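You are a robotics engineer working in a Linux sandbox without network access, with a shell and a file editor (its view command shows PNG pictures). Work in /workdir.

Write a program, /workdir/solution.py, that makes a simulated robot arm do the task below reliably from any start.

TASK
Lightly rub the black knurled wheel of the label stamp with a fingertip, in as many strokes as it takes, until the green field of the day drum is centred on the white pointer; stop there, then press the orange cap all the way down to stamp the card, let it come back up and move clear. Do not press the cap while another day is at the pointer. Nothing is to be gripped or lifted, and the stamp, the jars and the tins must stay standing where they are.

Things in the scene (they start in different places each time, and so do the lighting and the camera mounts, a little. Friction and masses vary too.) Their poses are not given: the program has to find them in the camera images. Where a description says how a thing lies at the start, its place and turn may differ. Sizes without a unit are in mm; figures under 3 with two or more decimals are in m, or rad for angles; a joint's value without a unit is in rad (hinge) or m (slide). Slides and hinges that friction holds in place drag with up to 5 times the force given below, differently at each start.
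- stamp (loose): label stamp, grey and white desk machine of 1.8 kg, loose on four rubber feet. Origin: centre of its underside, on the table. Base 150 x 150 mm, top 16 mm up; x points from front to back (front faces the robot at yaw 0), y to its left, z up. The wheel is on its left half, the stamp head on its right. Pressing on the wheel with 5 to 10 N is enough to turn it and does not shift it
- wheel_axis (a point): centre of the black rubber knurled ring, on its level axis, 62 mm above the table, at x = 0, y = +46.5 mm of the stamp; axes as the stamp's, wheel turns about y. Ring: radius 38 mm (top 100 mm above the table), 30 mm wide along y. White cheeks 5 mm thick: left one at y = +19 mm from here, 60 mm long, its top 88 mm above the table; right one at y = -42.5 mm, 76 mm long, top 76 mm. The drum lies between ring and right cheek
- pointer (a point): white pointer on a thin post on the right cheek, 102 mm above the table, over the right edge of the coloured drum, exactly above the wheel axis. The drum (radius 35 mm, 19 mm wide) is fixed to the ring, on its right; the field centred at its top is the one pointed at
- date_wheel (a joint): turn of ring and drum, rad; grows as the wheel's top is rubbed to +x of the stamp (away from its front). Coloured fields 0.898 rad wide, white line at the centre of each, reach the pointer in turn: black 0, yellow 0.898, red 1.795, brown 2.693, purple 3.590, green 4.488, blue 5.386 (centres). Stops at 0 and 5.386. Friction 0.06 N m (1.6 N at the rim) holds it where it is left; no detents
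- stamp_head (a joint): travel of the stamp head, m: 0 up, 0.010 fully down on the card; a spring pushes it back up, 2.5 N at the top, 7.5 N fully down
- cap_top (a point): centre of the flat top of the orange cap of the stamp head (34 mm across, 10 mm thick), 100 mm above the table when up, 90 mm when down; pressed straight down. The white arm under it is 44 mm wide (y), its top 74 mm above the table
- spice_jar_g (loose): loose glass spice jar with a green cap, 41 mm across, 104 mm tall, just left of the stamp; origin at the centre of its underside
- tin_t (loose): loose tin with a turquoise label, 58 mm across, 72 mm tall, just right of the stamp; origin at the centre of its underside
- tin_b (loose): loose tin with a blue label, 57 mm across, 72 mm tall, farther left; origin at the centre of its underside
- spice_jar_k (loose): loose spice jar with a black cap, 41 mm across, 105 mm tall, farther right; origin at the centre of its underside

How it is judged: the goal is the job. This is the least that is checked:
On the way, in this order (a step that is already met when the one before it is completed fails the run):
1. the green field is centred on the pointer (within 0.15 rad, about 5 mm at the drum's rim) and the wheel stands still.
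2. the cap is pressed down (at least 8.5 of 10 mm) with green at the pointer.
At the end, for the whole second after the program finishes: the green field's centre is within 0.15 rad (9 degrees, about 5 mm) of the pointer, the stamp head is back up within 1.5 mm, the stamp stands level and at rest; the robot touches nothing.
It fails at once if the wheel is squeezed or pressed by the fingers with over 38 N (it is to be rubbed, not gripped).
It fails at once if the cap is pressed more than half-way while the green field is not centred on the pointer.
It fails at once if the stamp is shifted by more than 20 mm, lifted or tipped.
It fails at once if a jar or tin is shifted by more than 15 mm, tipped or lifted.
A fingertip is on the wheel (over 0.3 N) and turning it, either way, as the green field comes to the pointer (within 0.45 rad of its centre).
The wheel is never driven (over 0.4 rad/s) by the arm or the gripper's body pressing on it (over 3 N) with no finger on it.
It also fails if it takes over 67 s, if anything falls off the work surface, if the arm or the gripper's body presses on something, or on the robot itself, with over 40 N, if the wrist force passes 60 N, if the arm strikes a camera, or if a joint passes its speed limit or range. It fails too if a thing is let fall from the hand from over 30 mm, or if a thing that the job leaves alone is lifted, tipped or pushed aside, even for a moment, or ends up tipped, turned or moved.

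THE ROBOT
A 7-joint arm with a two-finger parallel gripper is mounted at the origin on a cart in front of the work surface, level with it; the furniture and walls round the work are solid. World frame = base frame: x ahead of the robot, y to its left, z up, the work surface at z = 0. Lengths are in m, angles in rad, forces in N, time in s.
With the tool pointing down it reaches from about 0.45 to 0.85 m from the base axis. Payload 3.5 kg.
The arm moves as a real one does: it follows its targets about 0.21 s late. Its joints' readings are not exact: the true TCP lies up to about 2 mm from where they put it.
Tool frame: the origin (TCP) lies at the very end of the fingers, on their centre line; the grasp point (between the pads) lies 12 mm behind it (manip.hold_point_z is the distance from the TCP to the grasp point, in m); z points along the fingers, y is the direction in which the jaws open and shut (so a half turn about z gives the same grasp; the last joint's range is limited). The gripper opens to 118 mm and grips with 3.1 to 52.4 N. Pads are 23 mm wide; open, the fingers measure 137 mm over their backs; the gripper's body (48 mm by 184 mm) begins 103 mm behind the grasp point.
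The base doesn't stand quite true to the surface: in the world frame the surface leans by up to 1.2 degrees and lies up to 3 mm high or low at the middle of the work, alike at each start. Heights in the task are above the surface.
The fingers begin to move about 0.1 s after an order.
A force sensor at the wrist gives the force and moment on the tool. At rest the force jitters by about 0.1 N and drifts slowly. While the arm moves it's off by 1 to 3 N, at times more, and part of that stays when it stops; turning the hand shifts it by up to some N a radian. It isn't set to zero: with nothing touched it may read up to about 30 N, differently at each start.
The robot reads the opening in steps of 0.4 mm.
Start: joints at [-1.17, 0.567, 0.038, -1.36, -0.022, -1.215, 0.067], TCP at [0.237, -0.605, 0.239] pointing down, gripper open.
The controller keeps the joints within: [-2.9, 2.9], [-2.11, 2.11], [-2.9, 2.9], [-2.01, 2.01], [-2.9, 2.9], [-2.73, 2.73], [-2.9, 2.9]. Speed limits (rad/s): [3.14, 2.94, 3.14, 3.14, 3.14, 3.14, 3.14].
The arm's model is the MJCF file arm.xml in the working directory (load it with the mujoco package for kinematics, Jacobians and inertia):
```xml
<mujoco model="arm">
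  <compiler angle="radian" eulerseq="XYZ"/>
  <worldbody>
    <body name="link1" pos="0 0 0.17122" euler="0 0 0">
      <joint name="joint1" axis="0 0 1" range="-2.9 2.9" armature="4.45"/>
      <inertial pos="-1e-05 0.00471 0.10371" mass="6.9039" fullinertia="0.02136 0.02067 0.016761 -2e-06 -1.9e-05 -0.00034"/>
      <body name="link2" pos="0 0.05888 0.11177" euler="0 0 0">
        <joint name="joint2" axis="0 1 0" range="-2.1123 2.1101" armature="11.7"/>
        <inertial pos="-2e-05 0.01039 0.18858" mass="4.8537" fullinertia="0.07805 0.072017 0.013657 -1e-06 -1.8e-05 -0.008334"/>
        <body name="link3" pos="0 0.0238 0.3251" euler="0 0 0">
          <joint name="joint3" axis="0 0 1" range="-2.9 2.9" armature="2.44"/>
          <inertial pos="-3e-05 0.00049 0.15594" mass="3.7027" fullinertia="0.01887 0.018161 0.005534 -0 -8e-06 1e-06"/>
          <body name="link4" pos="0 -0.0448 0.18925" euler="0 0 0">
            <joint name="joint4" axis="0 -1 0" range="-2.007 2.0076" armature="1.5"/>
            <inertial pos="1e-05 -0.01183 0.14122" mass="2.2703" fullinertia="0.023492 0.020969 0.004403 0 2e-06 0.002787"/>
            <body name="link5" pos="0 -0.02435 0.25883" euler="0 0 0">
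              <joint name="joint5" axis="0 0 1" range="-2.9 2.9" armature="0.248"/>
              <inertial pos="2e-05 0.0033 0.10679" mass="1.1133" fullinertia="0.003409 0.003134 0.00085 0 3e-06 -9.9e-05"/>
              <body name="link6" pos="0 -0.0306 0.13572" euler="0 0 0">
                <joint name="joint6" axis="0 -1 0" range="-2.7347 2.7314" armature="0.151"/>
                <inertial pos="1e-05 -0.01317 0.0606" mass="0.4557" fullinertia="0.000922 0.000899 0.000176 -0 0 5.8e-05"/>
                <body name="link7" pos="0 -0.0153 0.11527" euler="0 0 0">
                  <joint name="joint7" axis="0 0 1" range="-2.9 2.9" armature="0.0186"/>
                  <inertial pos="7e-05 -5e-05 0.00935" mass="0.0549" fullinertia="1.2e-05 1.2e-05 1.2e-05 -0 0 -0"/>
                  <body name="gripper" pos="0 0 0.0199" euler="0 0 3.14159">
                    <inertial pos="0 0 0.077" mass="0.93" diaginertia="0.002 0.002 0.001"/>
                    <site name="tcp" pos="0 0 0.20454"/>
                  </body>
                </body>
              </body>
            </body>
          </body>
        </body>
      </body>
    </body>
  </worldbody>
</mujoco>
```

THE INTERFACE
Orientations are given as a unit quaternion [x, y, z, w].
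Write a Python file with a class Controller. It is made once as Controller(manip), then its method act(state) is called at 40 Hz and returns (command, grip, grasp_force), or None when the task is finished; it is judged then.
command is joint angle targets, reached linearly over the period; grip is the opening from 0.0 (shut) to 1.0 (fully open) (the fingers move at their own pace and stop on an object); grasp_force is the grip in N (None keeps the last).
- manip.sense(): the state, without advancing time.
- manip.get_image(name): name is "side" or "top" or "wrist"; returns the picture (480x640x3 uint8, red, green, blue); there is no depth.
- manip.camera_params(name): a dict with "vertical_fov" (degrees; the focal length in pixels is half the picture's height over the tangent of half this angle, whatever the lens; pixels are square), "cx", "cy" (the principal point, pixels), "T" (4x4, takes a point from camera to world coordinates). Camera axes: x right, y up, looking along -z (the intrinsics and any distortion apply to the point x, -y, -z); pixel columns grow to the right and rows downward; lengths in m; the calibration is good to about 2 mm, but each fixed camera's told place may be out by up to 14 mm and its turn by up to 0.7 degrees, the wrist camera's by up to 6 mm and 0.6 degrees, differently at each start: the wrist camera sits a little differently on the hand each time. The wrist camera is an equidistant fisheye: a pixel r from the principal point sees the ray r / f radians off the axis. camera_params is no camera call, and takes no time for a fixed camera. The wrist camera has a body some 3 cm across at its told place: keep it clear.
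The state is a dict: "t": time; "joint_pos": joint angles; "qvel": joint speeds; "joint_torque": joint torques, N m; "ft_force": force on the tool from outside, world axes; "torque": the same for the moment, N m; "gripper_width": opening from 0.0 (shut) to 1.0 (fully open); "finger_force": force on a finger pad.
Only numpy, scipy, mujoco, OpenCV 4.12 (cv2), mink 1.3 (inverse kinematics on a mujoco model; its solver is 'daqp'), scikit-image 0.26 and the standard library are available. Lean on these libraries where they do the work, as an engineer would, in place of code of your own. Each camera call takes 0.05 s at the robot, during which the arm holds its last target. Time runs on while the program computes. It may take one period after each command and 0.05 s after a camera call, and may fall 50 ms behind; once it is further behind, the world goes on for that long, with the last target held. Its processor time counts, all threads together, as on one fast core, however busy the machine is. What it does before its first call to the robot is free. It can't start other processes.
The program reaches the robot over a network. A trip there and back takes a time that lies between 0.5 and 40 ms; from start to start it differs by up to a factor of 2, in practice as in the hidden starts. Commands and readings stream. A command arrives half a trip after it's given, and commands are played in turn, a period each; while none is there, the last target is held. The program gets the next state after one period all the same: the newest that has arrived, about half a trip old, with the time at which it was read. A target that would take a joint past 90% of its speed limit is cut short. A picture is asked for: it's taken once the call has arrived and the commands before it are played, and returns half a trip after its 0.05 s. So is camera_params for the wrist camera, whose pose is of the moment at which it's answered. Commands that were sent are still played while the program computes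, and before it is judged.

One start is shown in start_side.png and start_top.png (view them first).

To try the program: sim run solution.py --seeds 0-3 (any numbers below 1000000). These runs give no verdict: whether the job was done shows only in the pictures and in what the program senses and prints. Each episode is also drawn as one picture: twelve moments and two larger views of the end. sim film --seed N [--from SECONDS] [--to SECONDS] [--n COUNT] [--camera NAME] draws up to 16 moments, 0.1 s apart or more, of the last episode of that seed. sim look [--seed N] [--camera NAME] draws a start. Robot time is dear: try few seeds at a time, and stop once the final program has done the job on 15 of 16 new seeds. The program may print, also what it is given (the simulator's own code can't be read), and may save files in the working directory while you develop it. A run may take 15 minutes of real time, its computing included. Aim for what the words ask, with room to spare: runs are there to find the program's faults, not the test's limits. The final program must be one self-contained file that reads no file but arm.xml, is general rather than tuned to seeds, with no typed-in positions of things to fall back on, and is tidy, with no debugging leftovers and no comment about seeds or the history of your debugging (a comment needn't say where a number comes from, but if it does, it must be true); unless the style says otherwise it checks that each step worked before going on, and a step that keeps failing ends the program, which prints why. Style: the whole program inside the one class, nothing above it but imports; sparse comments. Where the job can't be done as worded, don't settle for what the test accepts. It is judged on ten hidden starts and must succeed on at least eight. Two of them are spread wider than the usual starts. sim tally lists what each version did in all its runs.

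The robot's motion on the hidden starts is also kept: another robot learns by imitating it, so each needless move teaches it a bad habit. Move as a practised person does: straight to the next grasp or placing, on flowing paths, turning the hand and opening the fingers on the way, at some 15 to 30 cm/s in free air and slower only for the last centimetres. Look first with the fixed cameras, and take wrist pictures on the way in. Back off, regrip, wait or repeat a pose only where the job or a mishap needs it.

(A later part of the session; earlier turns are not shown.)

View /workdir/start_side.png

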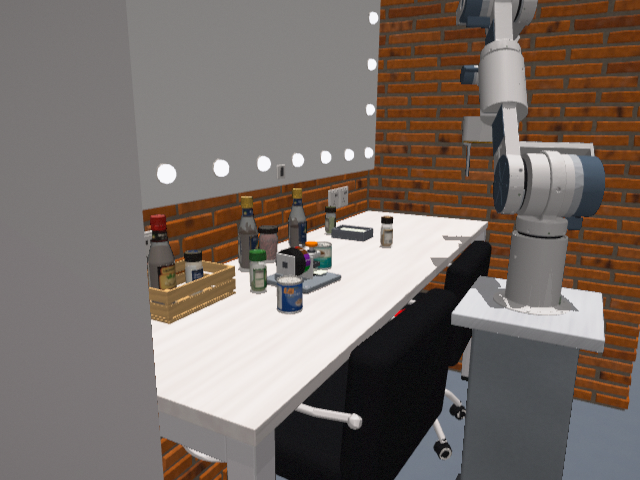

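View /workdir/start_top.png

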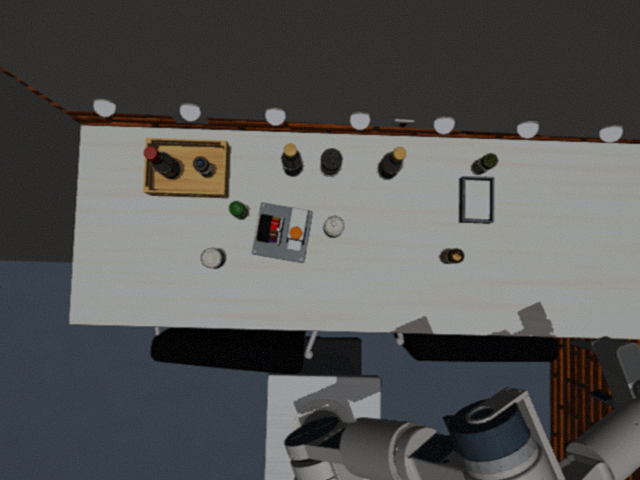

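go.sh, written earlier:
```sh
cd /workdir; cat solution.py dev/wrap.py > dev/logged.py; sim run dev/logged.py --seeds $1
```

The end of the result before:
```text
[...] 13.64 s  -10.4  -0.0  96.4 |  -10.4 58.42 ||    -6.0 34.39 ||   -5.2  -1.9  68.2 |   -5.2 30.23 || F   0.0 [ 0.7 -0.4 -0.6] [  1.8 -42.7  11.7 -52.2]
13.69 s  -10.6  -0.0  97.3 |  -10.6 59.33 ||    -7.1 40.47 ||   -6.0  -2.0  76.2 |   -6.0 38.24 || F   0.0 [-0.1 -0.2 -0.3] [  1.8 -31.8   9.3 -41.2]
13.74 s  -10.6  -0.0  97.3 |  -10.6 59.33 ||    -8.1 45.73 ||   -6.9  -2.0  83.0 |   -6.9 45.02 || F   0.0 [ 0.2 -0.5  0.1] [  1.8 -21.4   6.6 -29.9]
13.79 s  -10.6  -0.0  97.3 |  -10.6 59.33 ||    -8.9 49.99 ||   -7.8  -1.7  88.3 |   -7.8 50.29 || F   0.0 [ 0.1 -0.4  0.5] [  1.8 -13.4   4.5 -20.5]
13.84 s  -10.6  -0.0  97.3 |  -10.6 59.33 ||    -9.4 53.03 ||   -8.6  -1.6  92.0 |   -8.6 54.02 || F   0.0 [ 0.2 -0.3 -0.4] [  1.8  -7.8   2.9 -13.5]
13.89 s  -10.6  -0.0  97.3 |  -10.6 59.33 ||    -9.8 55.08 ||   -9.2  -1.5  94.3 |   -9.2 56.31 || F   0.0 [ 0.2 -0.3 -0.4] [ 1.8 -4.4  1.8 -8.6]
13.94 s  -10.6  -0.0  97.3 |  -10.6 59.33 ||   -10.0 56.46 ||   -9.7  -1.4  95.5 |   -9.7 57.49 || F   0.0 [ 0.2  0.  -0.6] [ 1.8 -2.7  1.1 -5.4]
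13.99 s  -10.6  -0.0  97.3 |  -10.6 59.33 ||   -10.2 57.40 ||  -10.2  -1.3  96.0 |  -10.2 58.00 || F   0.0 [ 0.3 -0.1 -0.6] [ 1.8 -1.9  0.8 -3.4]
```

```bash
cd /workdir; cat > dev/ed.py <<'E'
class Ed:
    def __init__(s,f='/workdir/solution.py'): s.f=f;s.s=open(f).read()
    def rep(s,a,b):
        assert s.s.count(a)==1,(s.s.count(a),a);s.s=s.s.replace(a,b)
    def between(s,a,b,new):
        i=s.s.index(a);j=s.s.index(b,i);s.s=s.s[:i]+new+s.s[j:]
    def save(s): open(s.f,'w').write(s.s)
E
python - <<'E'
import sys;sys.path.insert(0,'dev');from ed import Ed
e=Ed()
e.rep("    STIFFNESS = 8000.0  # arm and contact together, N/m\n","")
e.rep("    STROKE_START,","    ROLL = 0.13  # tips the hand sideways so that one fingertip's soft edge does the touching\n    STROKE_START,")
e.rep("np.array([0.0, np.arctan2(hand[1, 0], hand[0, 0])])  # lean and yaw","np.array([0.0, 0.0, np.arctan2(hand[1, 0], hand[0, 0])])  # roll, lean, yaw")
e.rep("from_rpy_radians(np.pi, *self.attitude)","from_rpy_radians(*(self.attitude + [np.pi, 0, 0]))")
e.rep("return np.array([self.lean, np.arctan2","return np.array([self.ROLL, self.lean, np.arctan2")
e.rep("hand_length * self.stamp[:3, :3] @ [np.sin(self.lean), 0, np.cos(self.lean)]","hand_length * self.stamp[:3, :3] @ Rotation.from_euler(\n                \"xy\", [self.ROLL, self.lean]).apply([0, 0, 1])")
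e.rep("felt[1] + load / self.STIFFNESS","felt[1] + self.depth(load)")
e.rep("felt[1] + (load - force) / self.STIFFNESS","felt[1] + self.depth(load) - self.depth(force)")
e.rep("felt + (load - self.PRESS_FORCE) / self.STIFFNESS","felt + self.depth(load) - self.depth(self.PRESS_FORCE)")
e.rep("    def load(self",'''    @staticmethod
    def depth(force):
        """How far the target lies beyond first touch at this force: the pad and the arm both give."""
        return np.interp(force, [0, 6, 30], [0, 0.0024, 0.0064])

    def load(self''')
e.rep("self.touched[way] + 0.0005 if way in self.touched else 0.002","self.touched.get(way, 0.001)")
e.save()
E
sh dev/go.sh 3; python dev/tr.py $(ls data/r*|tail -1) 3.9 7.2
```

```text
seed 3: ran (21.17 s)
  peaks (forces smoothed over 0.04 s; joint_speed as a share of its limit): {'wrist_N': 22.07, 'joint_speed': 0.16}
  printed:
    t 0.00 look [590.1 -43.    0. ] [0.   0.   5.47] angle 1.02 score 0.87 share 0.98 cpu 0.008 
    t 2.82 look [589.9 -34.    0.8] [-0.84  0.47  5.77] angle 0.92 score 0.90 share 0.90 cpu 0.011 
    t 3.37 look [590.5 -33.6   0.9] [-0.5   0.33  5.86] angle 0.91 score 0.92 share 0.93 cpu 0.008 
       stroke 1.50 rad 8.0 False {np.float64(1.0): np.float64(-1.18)}
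    t 6.92 look [ 5.912e+02 -3.450e+01  3.000e-01] [-1.35  0.19  6.12] angle 1.98 score 0.87 share 0.84 cpu 0.008 
       stroke 1.50 rad 8.0 False {np.float64(1.0): np.float64(0.13)}
    t 10.19 look [ 5.913e+02 -3.470e+01  3.000e-01] [-1.43  0.12  6.17] angle 3.08 score 0.86 share 0.83 cpu 0.008 
       stroke 1.41 rad 8.0 True {np.float64(1.0): np.float64(0.17)}
    t 13.37 look [590.9 -33.7   1.3] [-0.71  0.08  6.01] angle 4.16 score 0.81 share 0.91 cpu 0.008 
       stroke 0.33 rad 8.0 True {np.float64(1.0): np.float64(-1.32)}
    t 16.14 look [590.5 -33.3   0.9] [-0.57  0.16  5.95] angle 4.49 score 0.84 share 0.90 cpu 0.008 
    Green is at the pointer and the card is stamped.
    /workdir/data/r1799220852862.pkl lean 0.00 minq4 -1.819 pad share 0.99 maxF wheel 20.9 cap 15.5
seed 3 drawn, picture: /workdir/pics/film_11_3.png
1 run
3.92 s  -30.6   0.0  35.5 |  -30.2  2.53 ||   -31.4 11.73 ||  -36.3  -0.1  43.9 |  -30.9 12.65 || F   0.0 [0. 0. 0.] [ 1.3 20.4 10.5  8.4]
3.97 s  -29.5   0.0  35.0 |  -29.5  1.58 ||   -31.4  9.62 ||  -36.2  -0.0  41.5 |  -31.7 10.54 || F   0.0 [-0.3 -0.2 -0.1] [ 1.4 18.3 13.1  5.6]
4.02 s  -28.8   0.0  34.7 |  -29.0  1.02 ||   -31.2  7.63 ||  -36.3   0.1  39.0 |  -32.9  8.49 || F   0.0 [ 0.  -0.5 -0.4] [ 1.3 15.2 14.8  3.2]
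4.07 s  -28.7  -0.0  34.8 |  -28.9  1.00 ||   -30.8  5.87 ||  -36.6   0.3  36.7 |  -34.1  6.71 || F   0.0 [-0.2 -0.5 -0.4] [ 1.1 11.1 15.3  1.5]
4.12 s  -28.4  -0.0  34.9 |  -28.6  1.00 ||   -30.4  4.41 ||  -36.4   0.4  35.0 |  -34.8  5.18 || F   0.0 [-0.8 -0.3 -0.7] [ 0.9  7.6 14.9  0.4]
4.17 s  -28.0  -0.0  34.6 |  -28.4  0.56 ||   -29.9  3.30 ||  -34.8   0.4  34.2 |  -34.1  3.66 || F   0.0 [-0.2 -0.2 -0.6] [ 0.7  5.6 12.8 -0.2]
4.22 s  -27.5  -0.0  34.0 |  -28.1 -0.19 ||   -29.6  2.55 ||  -33.0   0.3  34.0 |  -32.8  2.52 || F   0.0 [ 0.2 -0.3 -0.5] [ 0.6  5.3 10.6 -0.1]
4.27 s  -27.0  -0.0  33.7 |  -27.9 -0.69 ||   -29.3  2.04 ||  -31.6   0.2  34.1 |  -31.7  1.84 || F   0.0 [ 0.1 -0.2 -0.5] [0.6 5.2 9.  0.1]
4.32 s  -26.6  -0.0  33.3 |  -27.6 -1.25 ||   -29.0  1.48 ||  -30.5   0.2  34.2 |  -30.7  1.41 || F   0.0 [-0.2 -0.3 -0.4] [0.5 5.6 7.9 0.3]
4.37 s  -26.1  -0.0  32.8 |  -27.4 -1.84 ||   -28.7  0.89 ||  -29.6   0.2  34.3 |  -29.9  1.00 || F   0.0 [-0.4 -0.4 -0.3] [0.5 6.1 7.2 0.6]
4.42 s  -25.7  -0.0  32.4 |  -27.1 -2.41 ||   -28.4  0.32 ||  -28.8   0.2  34.2 |  -29.3  0.54 || F   0.0 [-0.5 -0.2 -0.3] [0.5 6.4 6.6 0.9]
4.47 s  -25.2  -0.0  32.0 |  -26.9 -2.96 ||   -28.1 -0.24 ||  -28.2   0.2  33.9 |  -28.8  0.02 || F   0.0 [-0.5 -0.2 -0.2] [0.5 6.4 6.1 1.1]
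4.52 s  -24.8  -0.0  31.6 |  -26.6 -3.52 ||   -27.9 -0.82 ||  -27.6   0.2  33.6 |  -28.5 -0.53 || F   0.1 [-0.6 -0.1 -0.4] [0.4 6.4 5.7 1.4]
4.57 s  -24.4  -0.0  31.2 |  -26.4 -4.06 ||   -27.6 -1.38 ||  -27.1   0.2  33.2 |  -28.2 -1.10 || F   0.1 [-0.6 -0.1 -0.1] [0.4 6.2 5.4 1.7]
4.62 s  -24.0  -0.0  31.0 |  -26.1 -4.38 ||   -27.4 -1.95 ||  -26.7   0.2  32.8 |  -28.0 -1.66 || F   0.8 [-1.1 -0.3  0.1] [0.4 5.7 5.1 1.8]
4.67 s  -23.9  -0.0  31.2 |  -25.9 -4.20 ||   -27.1 -2.51 ||  -26.4   0.2  32.4 |  -27.9 -2.18 || F   2.6 [-2.2 -0.2  1.6] [0.4 4.3 4.7 1.1]
4.72 s  -23.7  -0.0  32.0 |  -25.4 -3.55 ||   -26.9 -3.05 ||  -26.1   0.2  32.0 |  -27.8 -2.65 || F   5.6 [-4.1 -0.2  4. ] [ 0.4  2.3  4.9 -0.6]
4.77 s  -23.1  -0.0  32.4 |  -24.6 -3.39 ||   -26.6 -3.48 ||  -25.9   0.2  31.6 |  -27.7 -3.05 || F   8.6 [-6.2 -0.2  6.3] [ 0.4  1.7  6.1 -2.1]
4.82 s  -22.3  -0.0  32.8 |  -23.5 -3.29 ||   -26.3 -3.67 ||  -25.7   0.2  31.4 |  -27.6 -3.32 || F  10.3 [-7.7 -0.1  7.5] [ 0.6  1.7  8.4 -4.1]
4.87 s  -21.1  -0.0  33.3 |  -22.2 -3.21 ||   -26.0 -3.61 ||  -25.6   0.2  31.3 |  -27.5 -3.45 || F  10.4 [-9.1 -0.1  7. ] [ 0.8  2.4 11.6 -6.6]
4.92 s  -19.6  -0.0  33.8 |  -20.5 -3.08 ||   -25.4 -3.53 ||  -25.4   0.2  31.4 |  -27.3 -3.50 || F  10.7 [-11.   -0.2   6.4] [ 1.1  3.5 15.6 -9.5]
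4.97 s  -17.9  -0.0  34.1 |  -18.5 -3.19 ||   -24.7 -3.46 ||  -25.2   0.2  31.5 |  -27.1 -3.49 || F   9.6 [-11.4  -0.7   5.1] [  1.4   5.3  19.9 -11.7]
5.02 s  -16.1  -0.0  34.5 |  -16.5 -3.08 ||   -23.7 -3.40 ||  -24.7   0.3  31.7 |  -26.5 -3.43 || F   9.9 [-11.2  -1.    5.4] [  1.7   6.8  23.3 -13.2]
5.07 s  -14.3  -0.0  34.9 |  -14.5 -2.93 ||   -22.5 -3.33 ||  -23.7   0.3  32.2 |  -25.3 -3.39 || F  10.4 [-11.   -1.5   6.4] [  2.    8.2  25.8 -14.3]
5.12 s  -12.4  -0.0  35.2 |  -12.5 -2.78 ||   -21.0 -3.34 ||  -22.4   0.3  32.7 |  -23.8 -3.35 || F  11.4 [-11.2  -1.8   7.6] [  2.2   9.4  27.4 -14.9]
5.17 s  -10.5  -0.0  35.4 |  -10.5 -2.58 ||   -19.4 -3.31 ||  -20.9   0.3  33.3 |  -22.0 -3.32 || F  12.4 [-11.4  -2.    8.8] [  2.4  10.5  28.5 -15.2]
5.22 s   -8.5  -0.0  35.6 |   -8.5 -2.39 ||   -17.6 -3.25 ||  -19.1   0.4  33.8 |  -19.9 -3.24 || F  13.2 [-11.4  -2.5  10.2] [  2.5  11.6  29.3 -15.6]
5.27 s   -6.5  -0.0  35.8 |   -6.5 -2.23 ||   -15.8 -3.17 ||  -17.0   0.4  34.4 |  -17.6 -3.11 || F  13.6 [-10.6  -2.7  11. ] [  2.7  12.6  29.9 -16. ]
5.32 s   -4.5  -0.0  35.9 |   -4.5 -2.14 ||   -13.9 -3.04 ||  -14.9   0.4  34.9 |  -15.2 -2.91 || F  13.5 [-10.   -3.2  12. ] [  2.8  13.4  30.1 -16.4]
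5.37 s   -2.5  -0.0  37.1 |   -2.5 -0.86 ||   -11.9 -2.87 ||  -12.6   0.4  35.4 |  -12.7 -2.61 || F  20.1 [-11.3  -2.7  18.6] [  3.   12.6  31.1 -19.2]
5.42 s   -0.5  -0.0  37.0 |   -0.5 -0.96 ||    -9.9 -2.66 ||  -10.4   0.4  36.0 |  -10.4 -1.98 || F  18.2 [-10.2  -3.4  17.8] [  3.   13.6  30.5 -18. ]
5.47 s    1.5  -0.0  36.8 |    1.5 -1.16 ||    -8.0 -2.48 ||   -7.9   0.5  36.5 |   -7.9 -1.52 || F  16.0 [-9.  -3.2 15.3] [  3.1  14.5  30.1 -18.3]
5.52 s    3.5  -0.0  36.9 |    3.5 -1.10 ||    -6.0 -1.92 ||   -5.8   0.4  36.8 |   -5.8 -1.25 || F  12.9 [-8.5 -2.4 12.2] [  3.   14.9  30.1 -18.4]
5.57 s    5.5  -0.0  37.0 |    5.5 -1.02 ||    -4.1 -1.62 ||   -4.0   0.4  36.9 |   -4.0 -1.09 || F  11.6 [-8.2 -2.8 11.2] [  3.   15.1  30.4 -18.1]
5.62 s    7.5  -0.0  37.1 |    7.5 -0.89 ||    -2.1 -1.46 ||   -2.2   0.4  37.0 |   -2.2 -1.00 || F  11.4 [-8.3 -2.9 10.8] [  2.9  15.2  30.6 -17.9]
5.67 s    9.5  -0.0  37.2 |    9.5 -0.79 ||    -0.1 -1.34 ||   -0.3   0.5  37.1 |   -0.3 -0.94 || F  11.3 [-8.5 -2.7 11. ] [  2.9  15.2  30.8 -17.8]
5.72 s   11.4  -0.0  37.2 |   11.5 -0.75 ||     1.9 -1.23 ||    1.7   0.5  37.1 |    1.7 -0.87 || F  10.9 [-8.3 -2.3 10.7] [  2.9  15.3  30.9 -17.7]
5.77 s   13.4  -0.0  37.2 |   13.5 -0.76 ||     3.9 -1.10 ||    3.7   0.5  37.2 |    3.7 -0.82 || F  10.1 [-8.  -2.4  9.7] [  2.9  15.4  30.7 -17.4]
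5.82 s   15.3  -0.0  36.9 |   15.5 -0.82 ||     5.9 -1.00 ||    5.7   0.6  37.2 |    5.7 -0.79 || F   9.1 [-7.4 -2.4  8.5] [  2.8  15.7  30.4 -16.9]
5.87 s   17.3  -0.0  36.6 |   17.5 -0.91 ||     7.9 -0.92 ||    7.7   0.6  37.2 |    7.7 -0.78 || F   8.1 [-7.4 -1.9  7.5] [  2.7  16.1  30.  -16.2]
5.92 s   19.2  -0.0  36.1 |   19.5 -1.04 ||     9.8 -0.91 ||    9.7   0.7  37.2 |    9.7 -0.83 || F   7.2 [-7.6 -1.8  6.7] [  2.7  16.6  29.5 -15.3]
5.97 s   20.7  -0.0  34.5 |   21.5 -2.13 ||    11.8 -0.99 ||   12.2   0.8  37.1 |   12.2 -0.91 || F   4.0 [-4.3  0.5  3.7] [  2.4  17.8  27.2 -13. ]
6.02 s   22.0  -0.0  32.5 |   23.5 -3.68 ||    13.8 -1.08 ||   15.2   0.9  37.0 |   15.3 -0.79 || F   0.3 [-0.9 -0.3 -0.1] [  2.   19.   23.5 -10.9]
6.07 s   23.7  -0.0  31.7 |   25.5 -3.86 ||    15.8 -1.26 ||   17.8   0.8  36.7 |   17.9 -0.65 || F   0.3 [-0.3 -0.3  0.2] [  1.7  19.   21.7 -10.3]
6.12 s   25.2  -0.0  30.8 |   27.5 -4.08 ||    17.8 -1.74 ||   19.2   0.6  36.1 |   19.5 -0.95 || F   1.0 [-0.7 -0.4  0.9] [ 1.5 18.8 20.3 -7.7]
6.17 -   26.9  -0.0  31.4 |   28.8 -2.78 ||    19.7 -2.49 ||   20.1   0.6  35.2 |   20.6 -1.67 || F   5.5 [-3.5 -0.2  6.2] [ 1.5 16.7 21.4 -8.3]
6.22 -   28.7  -0.0  34.2 |   29.2  0.56 ||    21.7 -3.07 ||   20.8   0.6  34.3 |   21.5 -2.33 || F  10.7 [-4.9 -0.2 11.7] [  1.6  12.4  24.9 -13.2]
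6.27 -   30.2  -0.0  38.6 |   28.5  5.10 ||    23.7 -3.48 ||   22.6   0.6  33.6 |   23.7 -2.48 || F   9.2 [-4.1  0.3 10.4] [  1.6   5.8  28.1 -23.7]
6.32 -   28.9  -0.0  44.2 |   25.6  9.72 ||    25.5 -3.06 ||   24.3   0.6  33.0 |   25.6 -2.45 || F   7.1 [-4.1 -0.1  8.4] [  1.2  -6.1  24.4 -32. ]
6.37 -   24.0  -0.0  49.3 |   20.8 12.96 ||    26.7 -1.54 ||   26.1   0.6  32.8 |   27.4 -1.88 || F   0.0 [-0.5  0.1 -1.1] [  0.1 -22.2   8.9 -33.1]
6.42 -   16.9  -0.0  53.0 |   15.2 15.33 ||    27.2  1.05 ||   27.8   0.5  33.7 |   28.5 -0.32 || F   0.0 [ 0.1 -0.1 -1.2] [ -1.5 -38.6 -14.5 -26.6]
6.47 -    9.3  -0.0  55.5 |    9.3 17.50 ||    26.1  4.16 ||   28.1   0.4  35.3 |   28.2  1.22 || F   0.0 [ 0.4 -0.3 -0.6] [ -3.2 -53.  -39.3 -13.9]
6.52 -    1.5  -0.0  57.2 |    1.5 19.17 ||    23.6  7.06 ||   26.9   0.5  36.9 |   26.4  2.19 || F   0.0 [-1.4 -0.4 -2.2] [ -4.8 -64.6 -61.4  -0.2]
6.57 -   -6.4  -0.0  58.2 |   -6.4 20.17 ||    20.0  9.56 ||   26.4   0.6  41.1 |   24.6  5.93 || F   0.0 [ 0.8 -0.  -0.5] [ -6.4 -70.6 -82.8  12.5]
6.62 -  -14.4  -0.0  58.5 |  -13.2 20.64 ||    15.8 11.81 ||   24.0   0.7  46.1 |   21.5  9.93 || F   0.0 [ 1.3 -0.1  0.1] [ -8.1 -71.1 -97.8  22.7]
6.67 -  -22.3  -0.0  58.2 |  -18.3 21.27 ||    11.3 14.04 ||   17.9   1.2  50.4 |   16.2 12.87 || F   0.0 [ 0.7  0.2 -0.3] [  -9.8  -67.9 -105.4   33.5]
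6.72 -  -29.0  -0.0  57.1 |  -22.6 21.86 ||     4.9 16.08 ||    9.8   2.0  53.9 |    9.8 15.88 || F   0.0 [-0.2 -0.  -0.3] [ -11.3  -61.2 -106.7   44.4]
6.77 -  -34.1  -0.0  55.3 |  -26.1 21.94 ||    -2.1 17.52 ||    1.5   2.6  56.4 |    1.5 18.44 || F   0.0 [-0.   0.5  0.1] [ -12.5  -52.1 -103.2   52.6]
6.82 -  -37.4  -0.0  52.8 |  -28.6 21.00 ||    -9.3 18.30 ||   -5.7   2.8  58.0 |   -5.7 19.98 || F   0.0 [-0.3 -0.4 -0.1] [-12.8 -40.4 -94.2  54.7]
6.87 -  -38.3  -0.0  50.2 |  -29.9 19.18 ||   -14.5 18.65 ||  -12.8   2.7  58.6 |  -12.2 20.64 || F   0.0 [-0.2 -0.3 -0.5] [-12.  -26.8 -78.9  52.7]
6.92 s  -38.4  -0.5  51.1 |  -29.7 20.04 ||   -18.5 20.36 ||  -19.6   1.6  59.9 |  -16.4 22.49 || F   0.0 [-0.1 -0.5 -0.1] [-10.8 -16.3 -60.3  44.7]
7.04 s  -38.4  -0.5  50.3 |  -30.0 19.25 ||   -25.3 20.02 ||  -31.2   1.7  56.7 |  -24.0 22.23 || F   0.0 [-0.6 -0.6 -0.5] [ -7.8  -1.8 -25.2  23.9]
7.09 s  -38.3  -0.5  49.0 |  -30.3 18.09 ||   -26.8 19.94 ||  -33.9   1.5  55.0 |  -26.0 21.54 || F   0.0 [-0.2 -0.2 -0.4] [ -6.3   1.4 -17.5  19.7]
7.14 s  -38.0  -0.4  47.4 |  -30.7 16.53 ||   -27.7 19.87 ||  -35.6   1.1  53.5 |  -27.4 20.85 || F   0.0 [-0.3 -0.2 -1. ] [ -4.9   4.4 -12.4  17.9]
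7.19 s  -37.3  -0.4  45.5 |  -30.9 14.57 ||   -28.5 19.55 ||  -36.6   0.7  52.4 |  -28.3 20.28 || F   0.0 [-0.5 -0.3 -0.6] [-3.5  7.9 -8.4 17.3]
```

```bash
cd /workdir; python - <<'E'
import sys;sys.path[:0]=['dev','.'];from common import *
def ray(uv,P):
    f=240/np.tan(np.radians(P['vertical_fov'])/2);return P['T'][:3,3],P['T'][:3,:3]@[(uv[0]-P['cx'])/f,-(uv[1]-P['cy'])/f,-1]
for f in sorted(glob.glob('data/g*'))[:4]:
    d=pickle.load(open(f,'rb'));out=[]
    for n in('top','side'):
        h=cv2.cvtColor(d[n],cv2.COLOR_RGB2HSV);m_=cv2.morphologyEx(cv2.inRange(h,(18,90,110),(32,230,255)),cv2.MORPH_OPEN,np.ones((5,5)))
        k,l,S,C=cv2.connectedComponentsWithStats(m_)
        out.append(sorted([(C[i][0],C[i][1] if n=='top' else S[i,1]) for i in range(1,k) if 50<S[i,4]<260 and (C[i][1]<190 and C[i][0]>245 if n=='top' else C[i][1]<225 and C[i][0]>220)]))
    for a,b in zip(*out):
        (o,u),(p,v)=ray(a,d['top_p']),ray(b,d['side_p']);t=np.linalg.lstsq(np.c_[u,-v],p-o,rcond=None)[0];print(o+t[0]*u,p+t[1]*v)
E
```

```text
[0.7546 0.1091 0.1867] [0.7498 0.1056 0.1854]
[ 0.7547 -0.1688  0.1771] [ 0.7515 -0.1707  0.1767]
[0.7555 0.1132 0.2016] [0.7572 0.1144 0.2021]
[ 0.7572 -0.1637  0.1918] [ 0.7612 -0.1613  0.1924]
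[0.7302 0.1255 0.2072] [0.7251 0.1219 0.2058]
[ 0.7321 -0.1456  0.2001] [ 0.7278 -0.1482  0.1995]
```

```bash
cd /workdir; python - <<'E'
import sys;sys.path.insert(0,'dev');from ed import Ed
e=Ed()
e.between("    # Strokes are measured","    class Failed",'''    FLAT = 0.011  # half the length of the fingertips' flat end
    SINK = 0.0016  # how much deeper its soft edges sink into the ring
    GIVE = 0.00016  # metres of target per newton of contact force
    RUB_SPEED, RUB_ACCEL = 0.04, 0.15
    RUB_FORCE, PRESS_FORCE, MAX_FORCE = 7.0, 15.0, 30.0

''')
e.rep("np.array([0.0, 0.0, np.arctan2(hand[1, 0], hand[0, 0])])  # roll, lean, yaw","np.array([0.0, np.arctan2(hand[1, 0], hand[0, 0])])  # lean and yaw")
e.rep("from_rpy_radians(*(self.attitude + [np.pi, 0, 0]))","from_rpy_radians(np.pi, *self.attitude)")
e.rep("return np.array([self.ROLL, self.lean, np.arctan2","return np.array([self.lean, np.arctan2")
e.rep("Rotation.from_euler(\n                \"xy\", [self.ROLL, self.lean]).apply([0, 0, 1])","[np.sin(self.lean), 0, np.cos(self.lean)]")
e.between("    @staticmethod\n    def depth","    def load(self","")
e.rep("felt + self.depth(load) - self.depth(self.PRESS_FORCE)","felt + (load - self.PRESS_FORCE) * self.GIVE")
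e.between("    def set_day","    def swing_back",'''    def set_day(self, angle):
        force, slips = self.RUB_FORCE, 0
        while abs(self.GREEN - angle) > self.TOLERANCE:
            if slips >= 3 or self.state["t"] > 55:
                raise self.Failed(f"the wheel does not follow the finger; it is at {angle:.2f} rad")
            way, left = np.sign(self.GREEN - angle), abs(self.GREEN - angle)
            reach = np.ptp(self.stroke_range(way)) / self.RING - 0.05
            last = left <= reach
            turn = left if last else min(reach, left - 0.4)
            if np.linalg.norm(self.target - self.hover(way)) > 0.008:
                yield from self.swing_back(way)
            yield from self.stroke(way, turn * self.RING, force, last)
            if last:
                above = self.local(self.target)
                above[1:] = self.AXIS[1] - 0.002, self.CAP[2] + 0.016 + self.FLAT * np.sin(self.lean)
                yield from self.glide(self.world(above), leave=[0, 0, 1], end_speed=0.03)
            else:
                yield from self.swing_back(way)
            before, angle = angle, (yield from self.look())
            if way * (angle - before) < 0.6 * turn:
                force, slips = force + 3.0, slips + 1

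    def stroke(self, way, length, least_force, last):
        """Lands on the wheel's shoulder and rolls `length` of the rim past the pointer."""
        first, end = self.stroke_range(way)
        rim = np.arange(-0.045, 0.05, 0.001)
        # The sink is taken out a little late, as the ring pushes the flat end up only gradually.
        sink = np.interp(rim - way * self.lean * self.RING, [-0.010, -0.005, 0.012, 0.016],
                         [self.SINK, 0, 0, self.SINK])
        xs, _, zs = self.local(np.array([self.on_wheel(way, *p) for p in zip(rim, -sink)])).T
        xs = way * xs

        # A slanting landing keeps each joint turning one way: they stick when they reverse.
        start = self.on_wheel(way, first, -0.001)
        slant = self.on_wheel(way, first + 0.001, -0.002) - start
        yield from self.glide(start, arrive=slant, speed=0.07, end_speed=0.008, accel=0.2)

        x, y, z = self.local(start) * [way, 1, 1]
        zero, speed, drag, goal, rest = self.state["ft_force"], 0.006, 0.0, None, 0
        for _ in range(int(6 / self.DT)):
            load = self.load(zero)
            lagged, tip = self.local(self.lagged), self.local(self.tip)
            now = way * tip[0]
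            soon = now + x - way * lagged[0]
            if goal is None and load > 0.5 * least_force:
                goal = np.interp(min(np.interp(now, xs, rim) + length, end + 0.002), rim, xs)
            if goal is not None:
                left, end_speed = max(goal - soon, 0.0), 0.0 if last else self.RUB_SPEED
                rest += left < 0.0002
                if rest and (not last or now > goal - 0.0006 or rest > 16):
                    return
                speed = min(speed + self.RUB_ACCEL * self.DT, self.RUB_SPEED,
                            np.sqrt(end_speed ** 2 + 2 * self.RUB_ACCEL * left), left / self.DT + end_speed)
                shear = np.sqrt(max(np.sum((self.state["ft_force"] - zero) ** 2) - load ** 2, 0.0))
                drag += 0.15 * (shear - drag)
            elif tip[2] < np.interp(now, xs, zs) - 0.005:
                raise self.Failed("the finger does not find the wheel")
            force = np.clip(1.2 * drag + 1.0, least_force, least_force + 5.0)
            rise = np.interp(soon + speed * self.DT, xs, zs) - np.interp(now, xs, zs)
            wanted = lagged[2] + rise + (load - force) * self.GIVE
            x, z = x + speed * self.DT, wanted if load > 1.0 or goal is not None else min(z, wanted)
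            yield self.world([way * x, y, z])
        raise self.Failed("the stroke does not come to an end")

''')
e.between("    def hover(self","    def glide",'''    def stroke_range(self, way):
        """Rim positions from the wheel's top. Grip is lost where the flat end rolls off the ring."""
        middle = way * self.lean * self.RING
        if middle > -0.012:
            return -0.031, middle + self.FLAT
        return middle + self.FLAT + 0.003, 0.031

    def hover(self, way):
        return self.on_wheel(way, self.stroke_range(way)[0], 0.015)

    def on_wheel(self, way, along, gap):
        """The TCP for a fingertip `gap` off the ring: straight over its flat end, arcs on its edges."""
        along = way * along - self.lean * self.RING
        flat = np.clip(along, -self.FLAT, self.FLAT)
        turn, radius = (along - flat) / self.RING + self.lean, self.RING + gap
        return self.world(self.AXIS + flat * np.array([np.cos(self.lean), 0, -np.sin(self.lean)])
                          + radius * np.array([np.sin(turn), 0, np.cos(turn)]))

''')
e.save()
w=Ed('dev/wrap.py');w.rep(",{k:round(v*1e3,2) for k,v in s.touched.items()})",")");w.save()
E
cat > dev/tr.py <<'E'
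import sys;sys.path[:0]=['dev','.'];from common import *
from solution import Controller as C
d=pickle.load(open(sys.argv[1],'rb'));a,b=float(sys.argv[2]),float(sys.argv[3]);st=int(sys.argv[4]) if len(sys.argv)>4 else 2
c=C.__new__(C);z=None
for l in [l for l in d['log'] if a<=l['t']<=b][::st]:
    c.stamp=l['stamp'];c.lean=l['lean'];z=l['ft_force'] if z is None else z
    sn=lambda p:'%6.1f %5.1f %5.1f'%tuple((c.local(p)-c.AXIS)*1e3)
    print('%.2f'%l['t'],l['phase'][:1] or '-',sn(l['cmd']),'||',sn(l['lagged']),'||',sn(l['tcp']),'|| F %5.1f'%(2*l['finger_force']),np.round((l['ft_force']-z)@c.stamp[:3,:3],1))
E
cat > dev/pl.py <<'E'
import sys;sys.path[:0]=['dev','.'];from common import *
from plot import plot
from solution import Controller as C
P=[];c=C.__new__(C)
for f in sys.argv[1:]:
    L=pickle.load(open(f,'rb'))['log'];g=lambda k:np.array([l[k] for l in L]);t=g('t');c.stamp=L[-1]['stamp']
    F=2*g('finger_force');W=g('ft_force');z=W.copy()
    for i in range(1,len(t)):
        if F[i]>0: z[i]=z[i-1]
    T=np.sqrt(np.maximum(((W-z)**2).sum(1)-F**2,0));F[t<2.5]=0
    P.append((f+' N, shear',t,[F,T]))
    if len(sys.argv)<=3:
        p=c.local(g('tcp'))-c.AXIS
        P.append(('x,y,z-38',t,np.clip((p-[0,0,.038]).T*1e3,-45,45)))
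        P.append(('speed tcp/cmd',t,[np.linalg.norm(np.gradient(g(k),t,axis=0),axis=1) for k in('tcp','cmd')]))
plot('pics/p.png',P,H=200 if len(P)<7 else 150)
E
sh dev/go.sh 3,0; python dev/pl.py $(ls data/r*|tail -2)
```

View /workdir/pics/p.png

```text
seed 3: ran (24.12 s)
  peaks (forces smoothed over 0.04 s; joint_speed as a share of its limit): {'wrist_N': 18.78, 'joint_speed': 0.17}
  printed:
    t 0.00 look [590.1 -43.    0. ] [0.   0.   5.47] angle 1.02 score 0.87 share 0.98 cpu 0.011 
    t 2.82 look [ 5.899e+02 -3.370e+01  2.000e-01] [-0.78  0.46  5.68] angle 0.91 score 0.91 share 0.89 cpu 0.013 
    t 3.37 look [590.6 -33.5   0.9] [-0.47  0.33  5.79] angle 0.90 score 0.93 share 0.89 cpu 0.014 
       stroke 1.06 rad 7.0 False
    t 6.12 look [ 5.909e+02 -3.310e+01  5.000e-01] [-0.41  0.25  5.94] angle 1.71 score 0.92 share 0.93 cpu 0.010 
       stroke 1.06 rad 7.0 False
    t 8.77 look [ 5.91e+02 -3.31e+01  5.00e-01] [-0.39  0.2   5.93] angle 2.50 score 0.89 share 0.91 cpu 0.013 
       stroke 1.06 rad 7.0 False
    t 11.42 look [591.  -33.1   0.6] [-0.36  0.19  5.92] angle 3.22 score 0.85 share 0.93 cpu 0.010 
       stroke 0.87 rad 7.0 False
    t 13.89 look [ 5.91e+02 -3.31e+01  4.00e-01] [-0.35  0.21  5.88] angle 3.77 score 0.78 share 0.93 cpu 0.009 
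       stroke 0.72 rad 7.0 True
    t 16.19 look [591.  -33.1   1.6] [-0.43  0.01  5.85] angle 4.28 score 0.81 share 0.90 cpu 0.011 
       stroke 0.21 rad 7.0 True
    t 19.12 look [590.7 -33.1   1.4] [-0.38  0.13  5.83] angle 4.43 score 0.83 share 0.91 cpu 0.010 
    Green is at the pointer and the card is stamped.
    /workdir/data/r1799221013719.pkl lean 0.00 minq4 -1.849 pad share 0.99 maxF wheel 20.2 cap 15.1
seed 0: ran (18.94 s)
  peaks (forces smoothed over 0.04 s; joint_speed as a share of its limit): {'wrist_N': 17.61, 'joint_speed': 0.19}
  printed:
    t 0.00 look [509.   72.9   0. ] [ 0.    0.   12.13] angle 1.07 score 0.86 share 0.97 cpu 0.012 
    t 3.16 look [5.03e+02 7.05e+01 5.00e-01] [-0.51  0.22 13.4 ] angle 0.96 score 0.92 share 0.94 cpu 0.012 
    t 3.67 look [503.5  70.7   1.1] [-0.32  0.22 13.29] angle 0.96 score 0.94 share 0.94 cpu 0.010 
       stroke 1.16 rad 7.0 False
    t 6.60 look [503.9  71.2   0.8] [-0.26  0.06 13.34] angle 2.06 score 0.87 share 0.93 cpu 0.012 
       stroke 1.16 rad 7.0 False
    t 9.36 look [504.   71.3   1. ] [-0.27  0.09 13.33] angle 3.16 score 0.88 share 0.93 cpu 0.011 
       stroke 0.93 rad 7.0 False
    t 11.92 look [504.   71.3   0.7] [-0.18  0.07 13.26] angle 3.99 score 0.82 share 0.93 cpu 0.010 
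       stroke 0.50 rad 7.0 True
    t 14.00 look [503.8  71.2   1.5] [-0.18  0.   13.23] angle 4.51 score 0.84 share 0.91 cpu 0.010 
    Green is at the pointer and the card is stamped.
    /workdir/data/r1799221010437.pkl lean 0.10 minq4 -1.938 pad share 0.98 maxF wheel 20.3 cap 17.3
seed 0 drawn, picture: /workdir/pics/film_13_0.png
seed 3 drawn, picture: /workdir/pics/film_13_3.png
2 run
```

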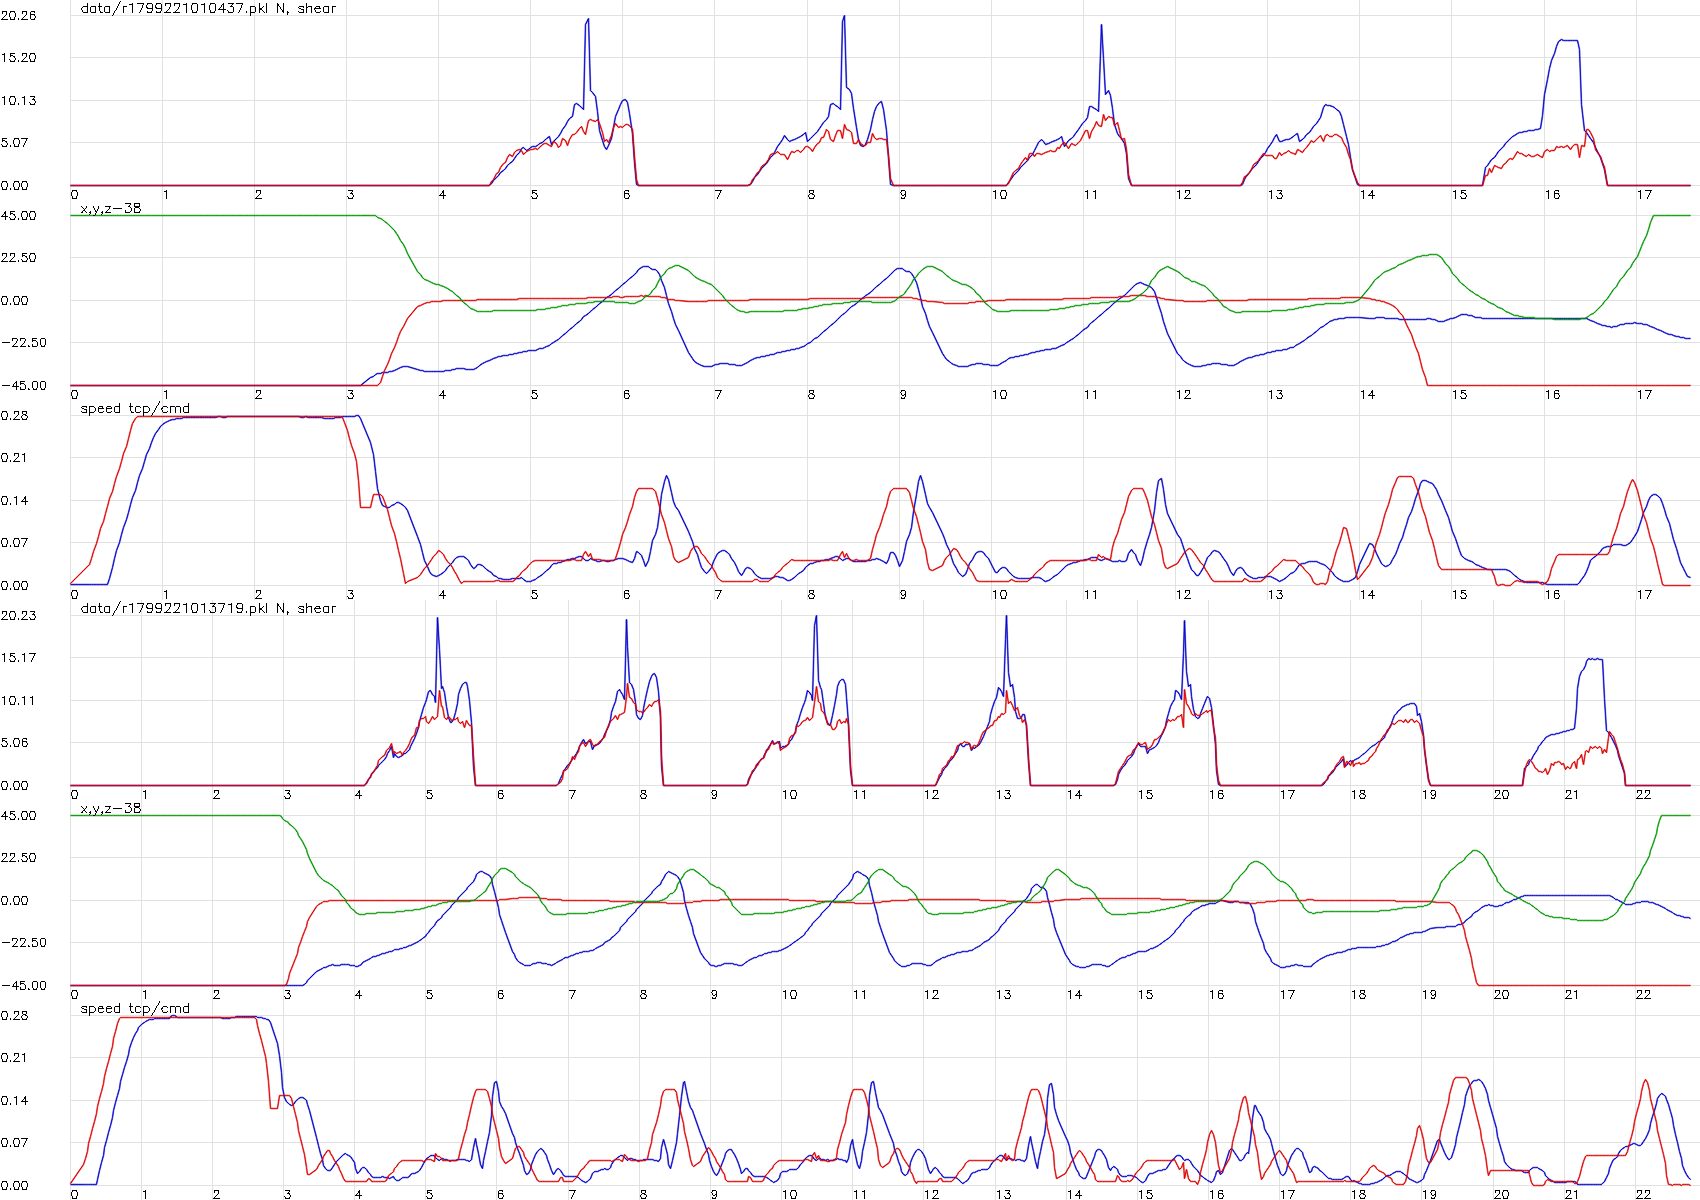

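```bash
cd /workdir; python - <<'E'
import sys;sys.path.insert(0,'dev');from ed import Ed
e=Ed()
e.rep("    GIVE = 0.00016  # metres of target per newton of contact force\n","    FLAT_GIVE, EDGE_GIVE = 0.00011, 0.00026  # metres of target per newton of contact force\n")
e.rep("SINK = 0.0016","SINK = 0.0017")
e.rep("(load - self.PRESS_FORCE) * self.GIVE","(load - self.PRESS_FORCE) * self.FLAT_GIVE")
e.rep('''        sink = np.interp(rim - way * self.lean * self.RING, [-0.010, -0.005, 0.012, 0.016],
                         [self.SINK, 0, 0, self.SINK])
''','''        from_flat = rim - way * self.lean * self.RING
        sink = np.interp(from_flat, [-0.011, -0.006, 0.013, 0.016], [self.SINK, 0, 0, self.SINK])
        give = np.where(np.abs(from_flat) < self.FLAT + 0.003, self.FLAT_GIVE, self.EDGE_GIVE)
''')
e.rep("(load - force) * self.GIVE","(load - force) * np.interp(now, xs, give)")
e.rep("zero, speed, drag, goal, rest = self.state[\"ft_force\"], 0.006, 0.0, None, 0","zero, speed, goal, rest = self.state[\"ft_force\"], 0.006, None, 0")
e.rep("                drag += 0.15 * (shear - drag)\n","                self.drag += (0.15 if shear > self.drag else 0.02) * (shear - self.drag)\n")
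e.rep("            force = np.clip(1.2 * drag + 1.0, least_force, least_force + 5.0)\n","")
e.rep("            if goal is None and load > 0.5 * least_force:","            force = np.clip(1.1 * self.drag + 1.0, least_force, least_force + 3.0)\n            if goal is None and load > 0.55 * force:")
e.rep("self.stamp, self.lean = None, 0.0","self.stamp, self.lean, self.drag = None, 0.0, 0.0")
e.rep("RUB_FORCE, PRESS_FORCE, MAX_FORCE = 7.0,","RUB_FORCE, PRESS_FORCE, MAX_FORCE = 7.5,")
e.save()
E
sh dev/go.sh 3,1,2 | grep -v "^t\|peaks"; python dev/pl.py $(ls data/r*|tail -3)
cat > dev/fin.py <<'E'
import sys;sys.path[:0]=['dev','.'];from common import *
from solution import Controller as C
c=C.__new__(C);o=[]
for f in sys.argv[1:]:
    p=pickle.load(open(f,'rb'))['pics'][-1];v=p['view'];u=c.project(np.array([[0,.02,.097]]),v,p['lens'])[0].astype(int)
    pts=c.project(np.array([[.035*np.sin(a),y,.062+.035*np.cos(a)] for a in(-.15,0,.15) for y in(.011,.014,.017)]),v,p['lens'])
    im=draw(p['im'],[(pts,(255,0,255))],(u[0]-60,u[1]-70,120,120),4);cv2.putText(im,'%.2f'%(p['rw'][0]-4.488),(5,25),0,.9,(255,255,0),2);o.append(im)
while len(o)%4:o.append(o[0]*0)
cv2.imwrite('pics/w.png',np.vstack([np.hstack(o[i:i+4]) for i in range(0,len(o),4)])[...,::-1])
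E
python dev/fin.py $(ls data/r*|tail -4)
```

View /workdir/pics/p.png

View /workdir/pics/w.png

```text
seed 3: ran (18.82 s)
  printed:
    t 0.00 look [590.1 -43.    0. ] [0.   0.   5.47] angle 1.02 score 0.87 share 0.98 cpu 0.009 
    t 2.82 look [ 5.899e+02 -3.370e+01  2.000e-01] [-0.78  0.46  5.68] angle 0.91 score 0.91 share 0.89 cpu 0.011 
    t 3.37 look [590.6 -33.5   0.9] [-0.47  0.33  5.79] angle 0.90 score 0.93 share 0.89 cpu 0.010 
       stroke 1.06 rad 7.5 False
    t 6.07 look [ 5.91e+02 -3.32e+01  5.00e-01] [-0.43  0.24  5.93] angle 1.72 score 0.92 share 0.90 cpu 0.009 
       stroke 1.06 rad 7.5 False
    t 8.72 look [ 5.91e+02 -3.31e+01  5.00e-01] [-0.37  0.21  5.9 ] angle 2.69 score 0.90 share 0.91 cpu 0.009 
       stroke 1.06 rad 7.5 False
    t 11.37 look [ 5.91e+02 -3.31e+01  4.00e-01] [-0.38  0.22  5.88] angle 3.67 score 0.83 share 0.89 cpu 0.011 
       stroke 0.82 rad 7.5 True
    t 13.72 look [591.2 -33.1   1.6] [-0.45 -0.03  5.85] angle 4.49 score 0.83 share 0.90 cpu 0.009 
    Green is at the pointer and the card is stamped.
    /workdir/data/r1799221064876.pkl lean 0.00 minq4 -1.849 pad share 0.99 maxF wheel 19.3 cap 13.3
seed 1: ran (14.2 s)
  printed:
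    t 0.00 look [459.2  25.3  -0. ] [ 0.    0.   33.26] angle 2.24 score 0.79 share 0.95 cpu 0.010 
    t 2.88 look [470.7   6.3   2.2] [-1.01  0.13 33.87] angle 2.25 score 0.88 share 0.76 cpu 0.013 
    t 3.32 look [470.    7.2   2.1] [-0.14  0.12 33.58] angle 2.26 score 0.80 share 0.92 cpu 0.010 
       stroke 1.38 rad 7.5 False
    t 6.55 look [470.5   7.5   1.9] [-0.16  0.27 33.5 ] angle 3.53 score 0.78 share 0.85 cpu 0.010 
       stroke 0.96 rad 7.5 True
    t 9.13 look [470.1   7.2   2.3] [-0.2   0.33 33.49] angle 4.45 score 0.79 share 0.87 cpu 0.009 
    Green is at the pointer and the card is stamped.
    /workdir/data/r1799221063925.pkl lean 0.32 minq4 -1.946 pad share 1.00 maxF wheel 18.7 cap 13.6
seed 2: ran (16.77 s)
  printed:
    t 0.00 look [474.2  65.2   0. ] [ 0.   -0.   -8.39] angle 1.49 score 0.90 share 0.94 cpu 0.009 
    t 3.17 look [ 4.636e+02  6.180e+01 -3.000e-01] [-0.05 -0.15 -7.93] angle 1.53 score 0.91 share 0.89 cpu 0.011 
    t 3.67 look [464.6  60.6   1.1] [-0.53 -0.12 -7.54] angle 1.52 score 0.90 share 0.90 cpu 0.009 
       stroke 1.24 rad 7.5 False
    t 6.64 look [464.5  60.7   1.1] [-0.51 -0.18 -7.64] angle 2.68 score 0.88 share 0.84 cpu 0.009 
       stroke 1.24 rad 7.5 False
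    t 9.54 look [464.5  60.7   1.3] [-0.48 -0.28 -7.74] angle 3.85 score 0.80 share 0.86 cpu 0.010 
       stroke 0.64 rad 7.5 True
    t 11.82 look [464.3  60.5   2.2] [-0.45 -0.18 -7.75] angle 4.54 score 0.81 share 0.85 cpu 0.009 
    Green is at the pointer and the card is stamped.
    /workdir/data/r1799221067907.pkl lean 0.18 minq4 -1.932 pad share 1.00 maxF wheel 18.6 cap 14.2
seed 1 drawn, picture: /workdir/pics/film_16_1.png
seed 2 drawn, picture: /workdir/pics/film_16_2.png
seed 3 drawn, picture: /workdir/pics/film_16_3.png
3 run
```

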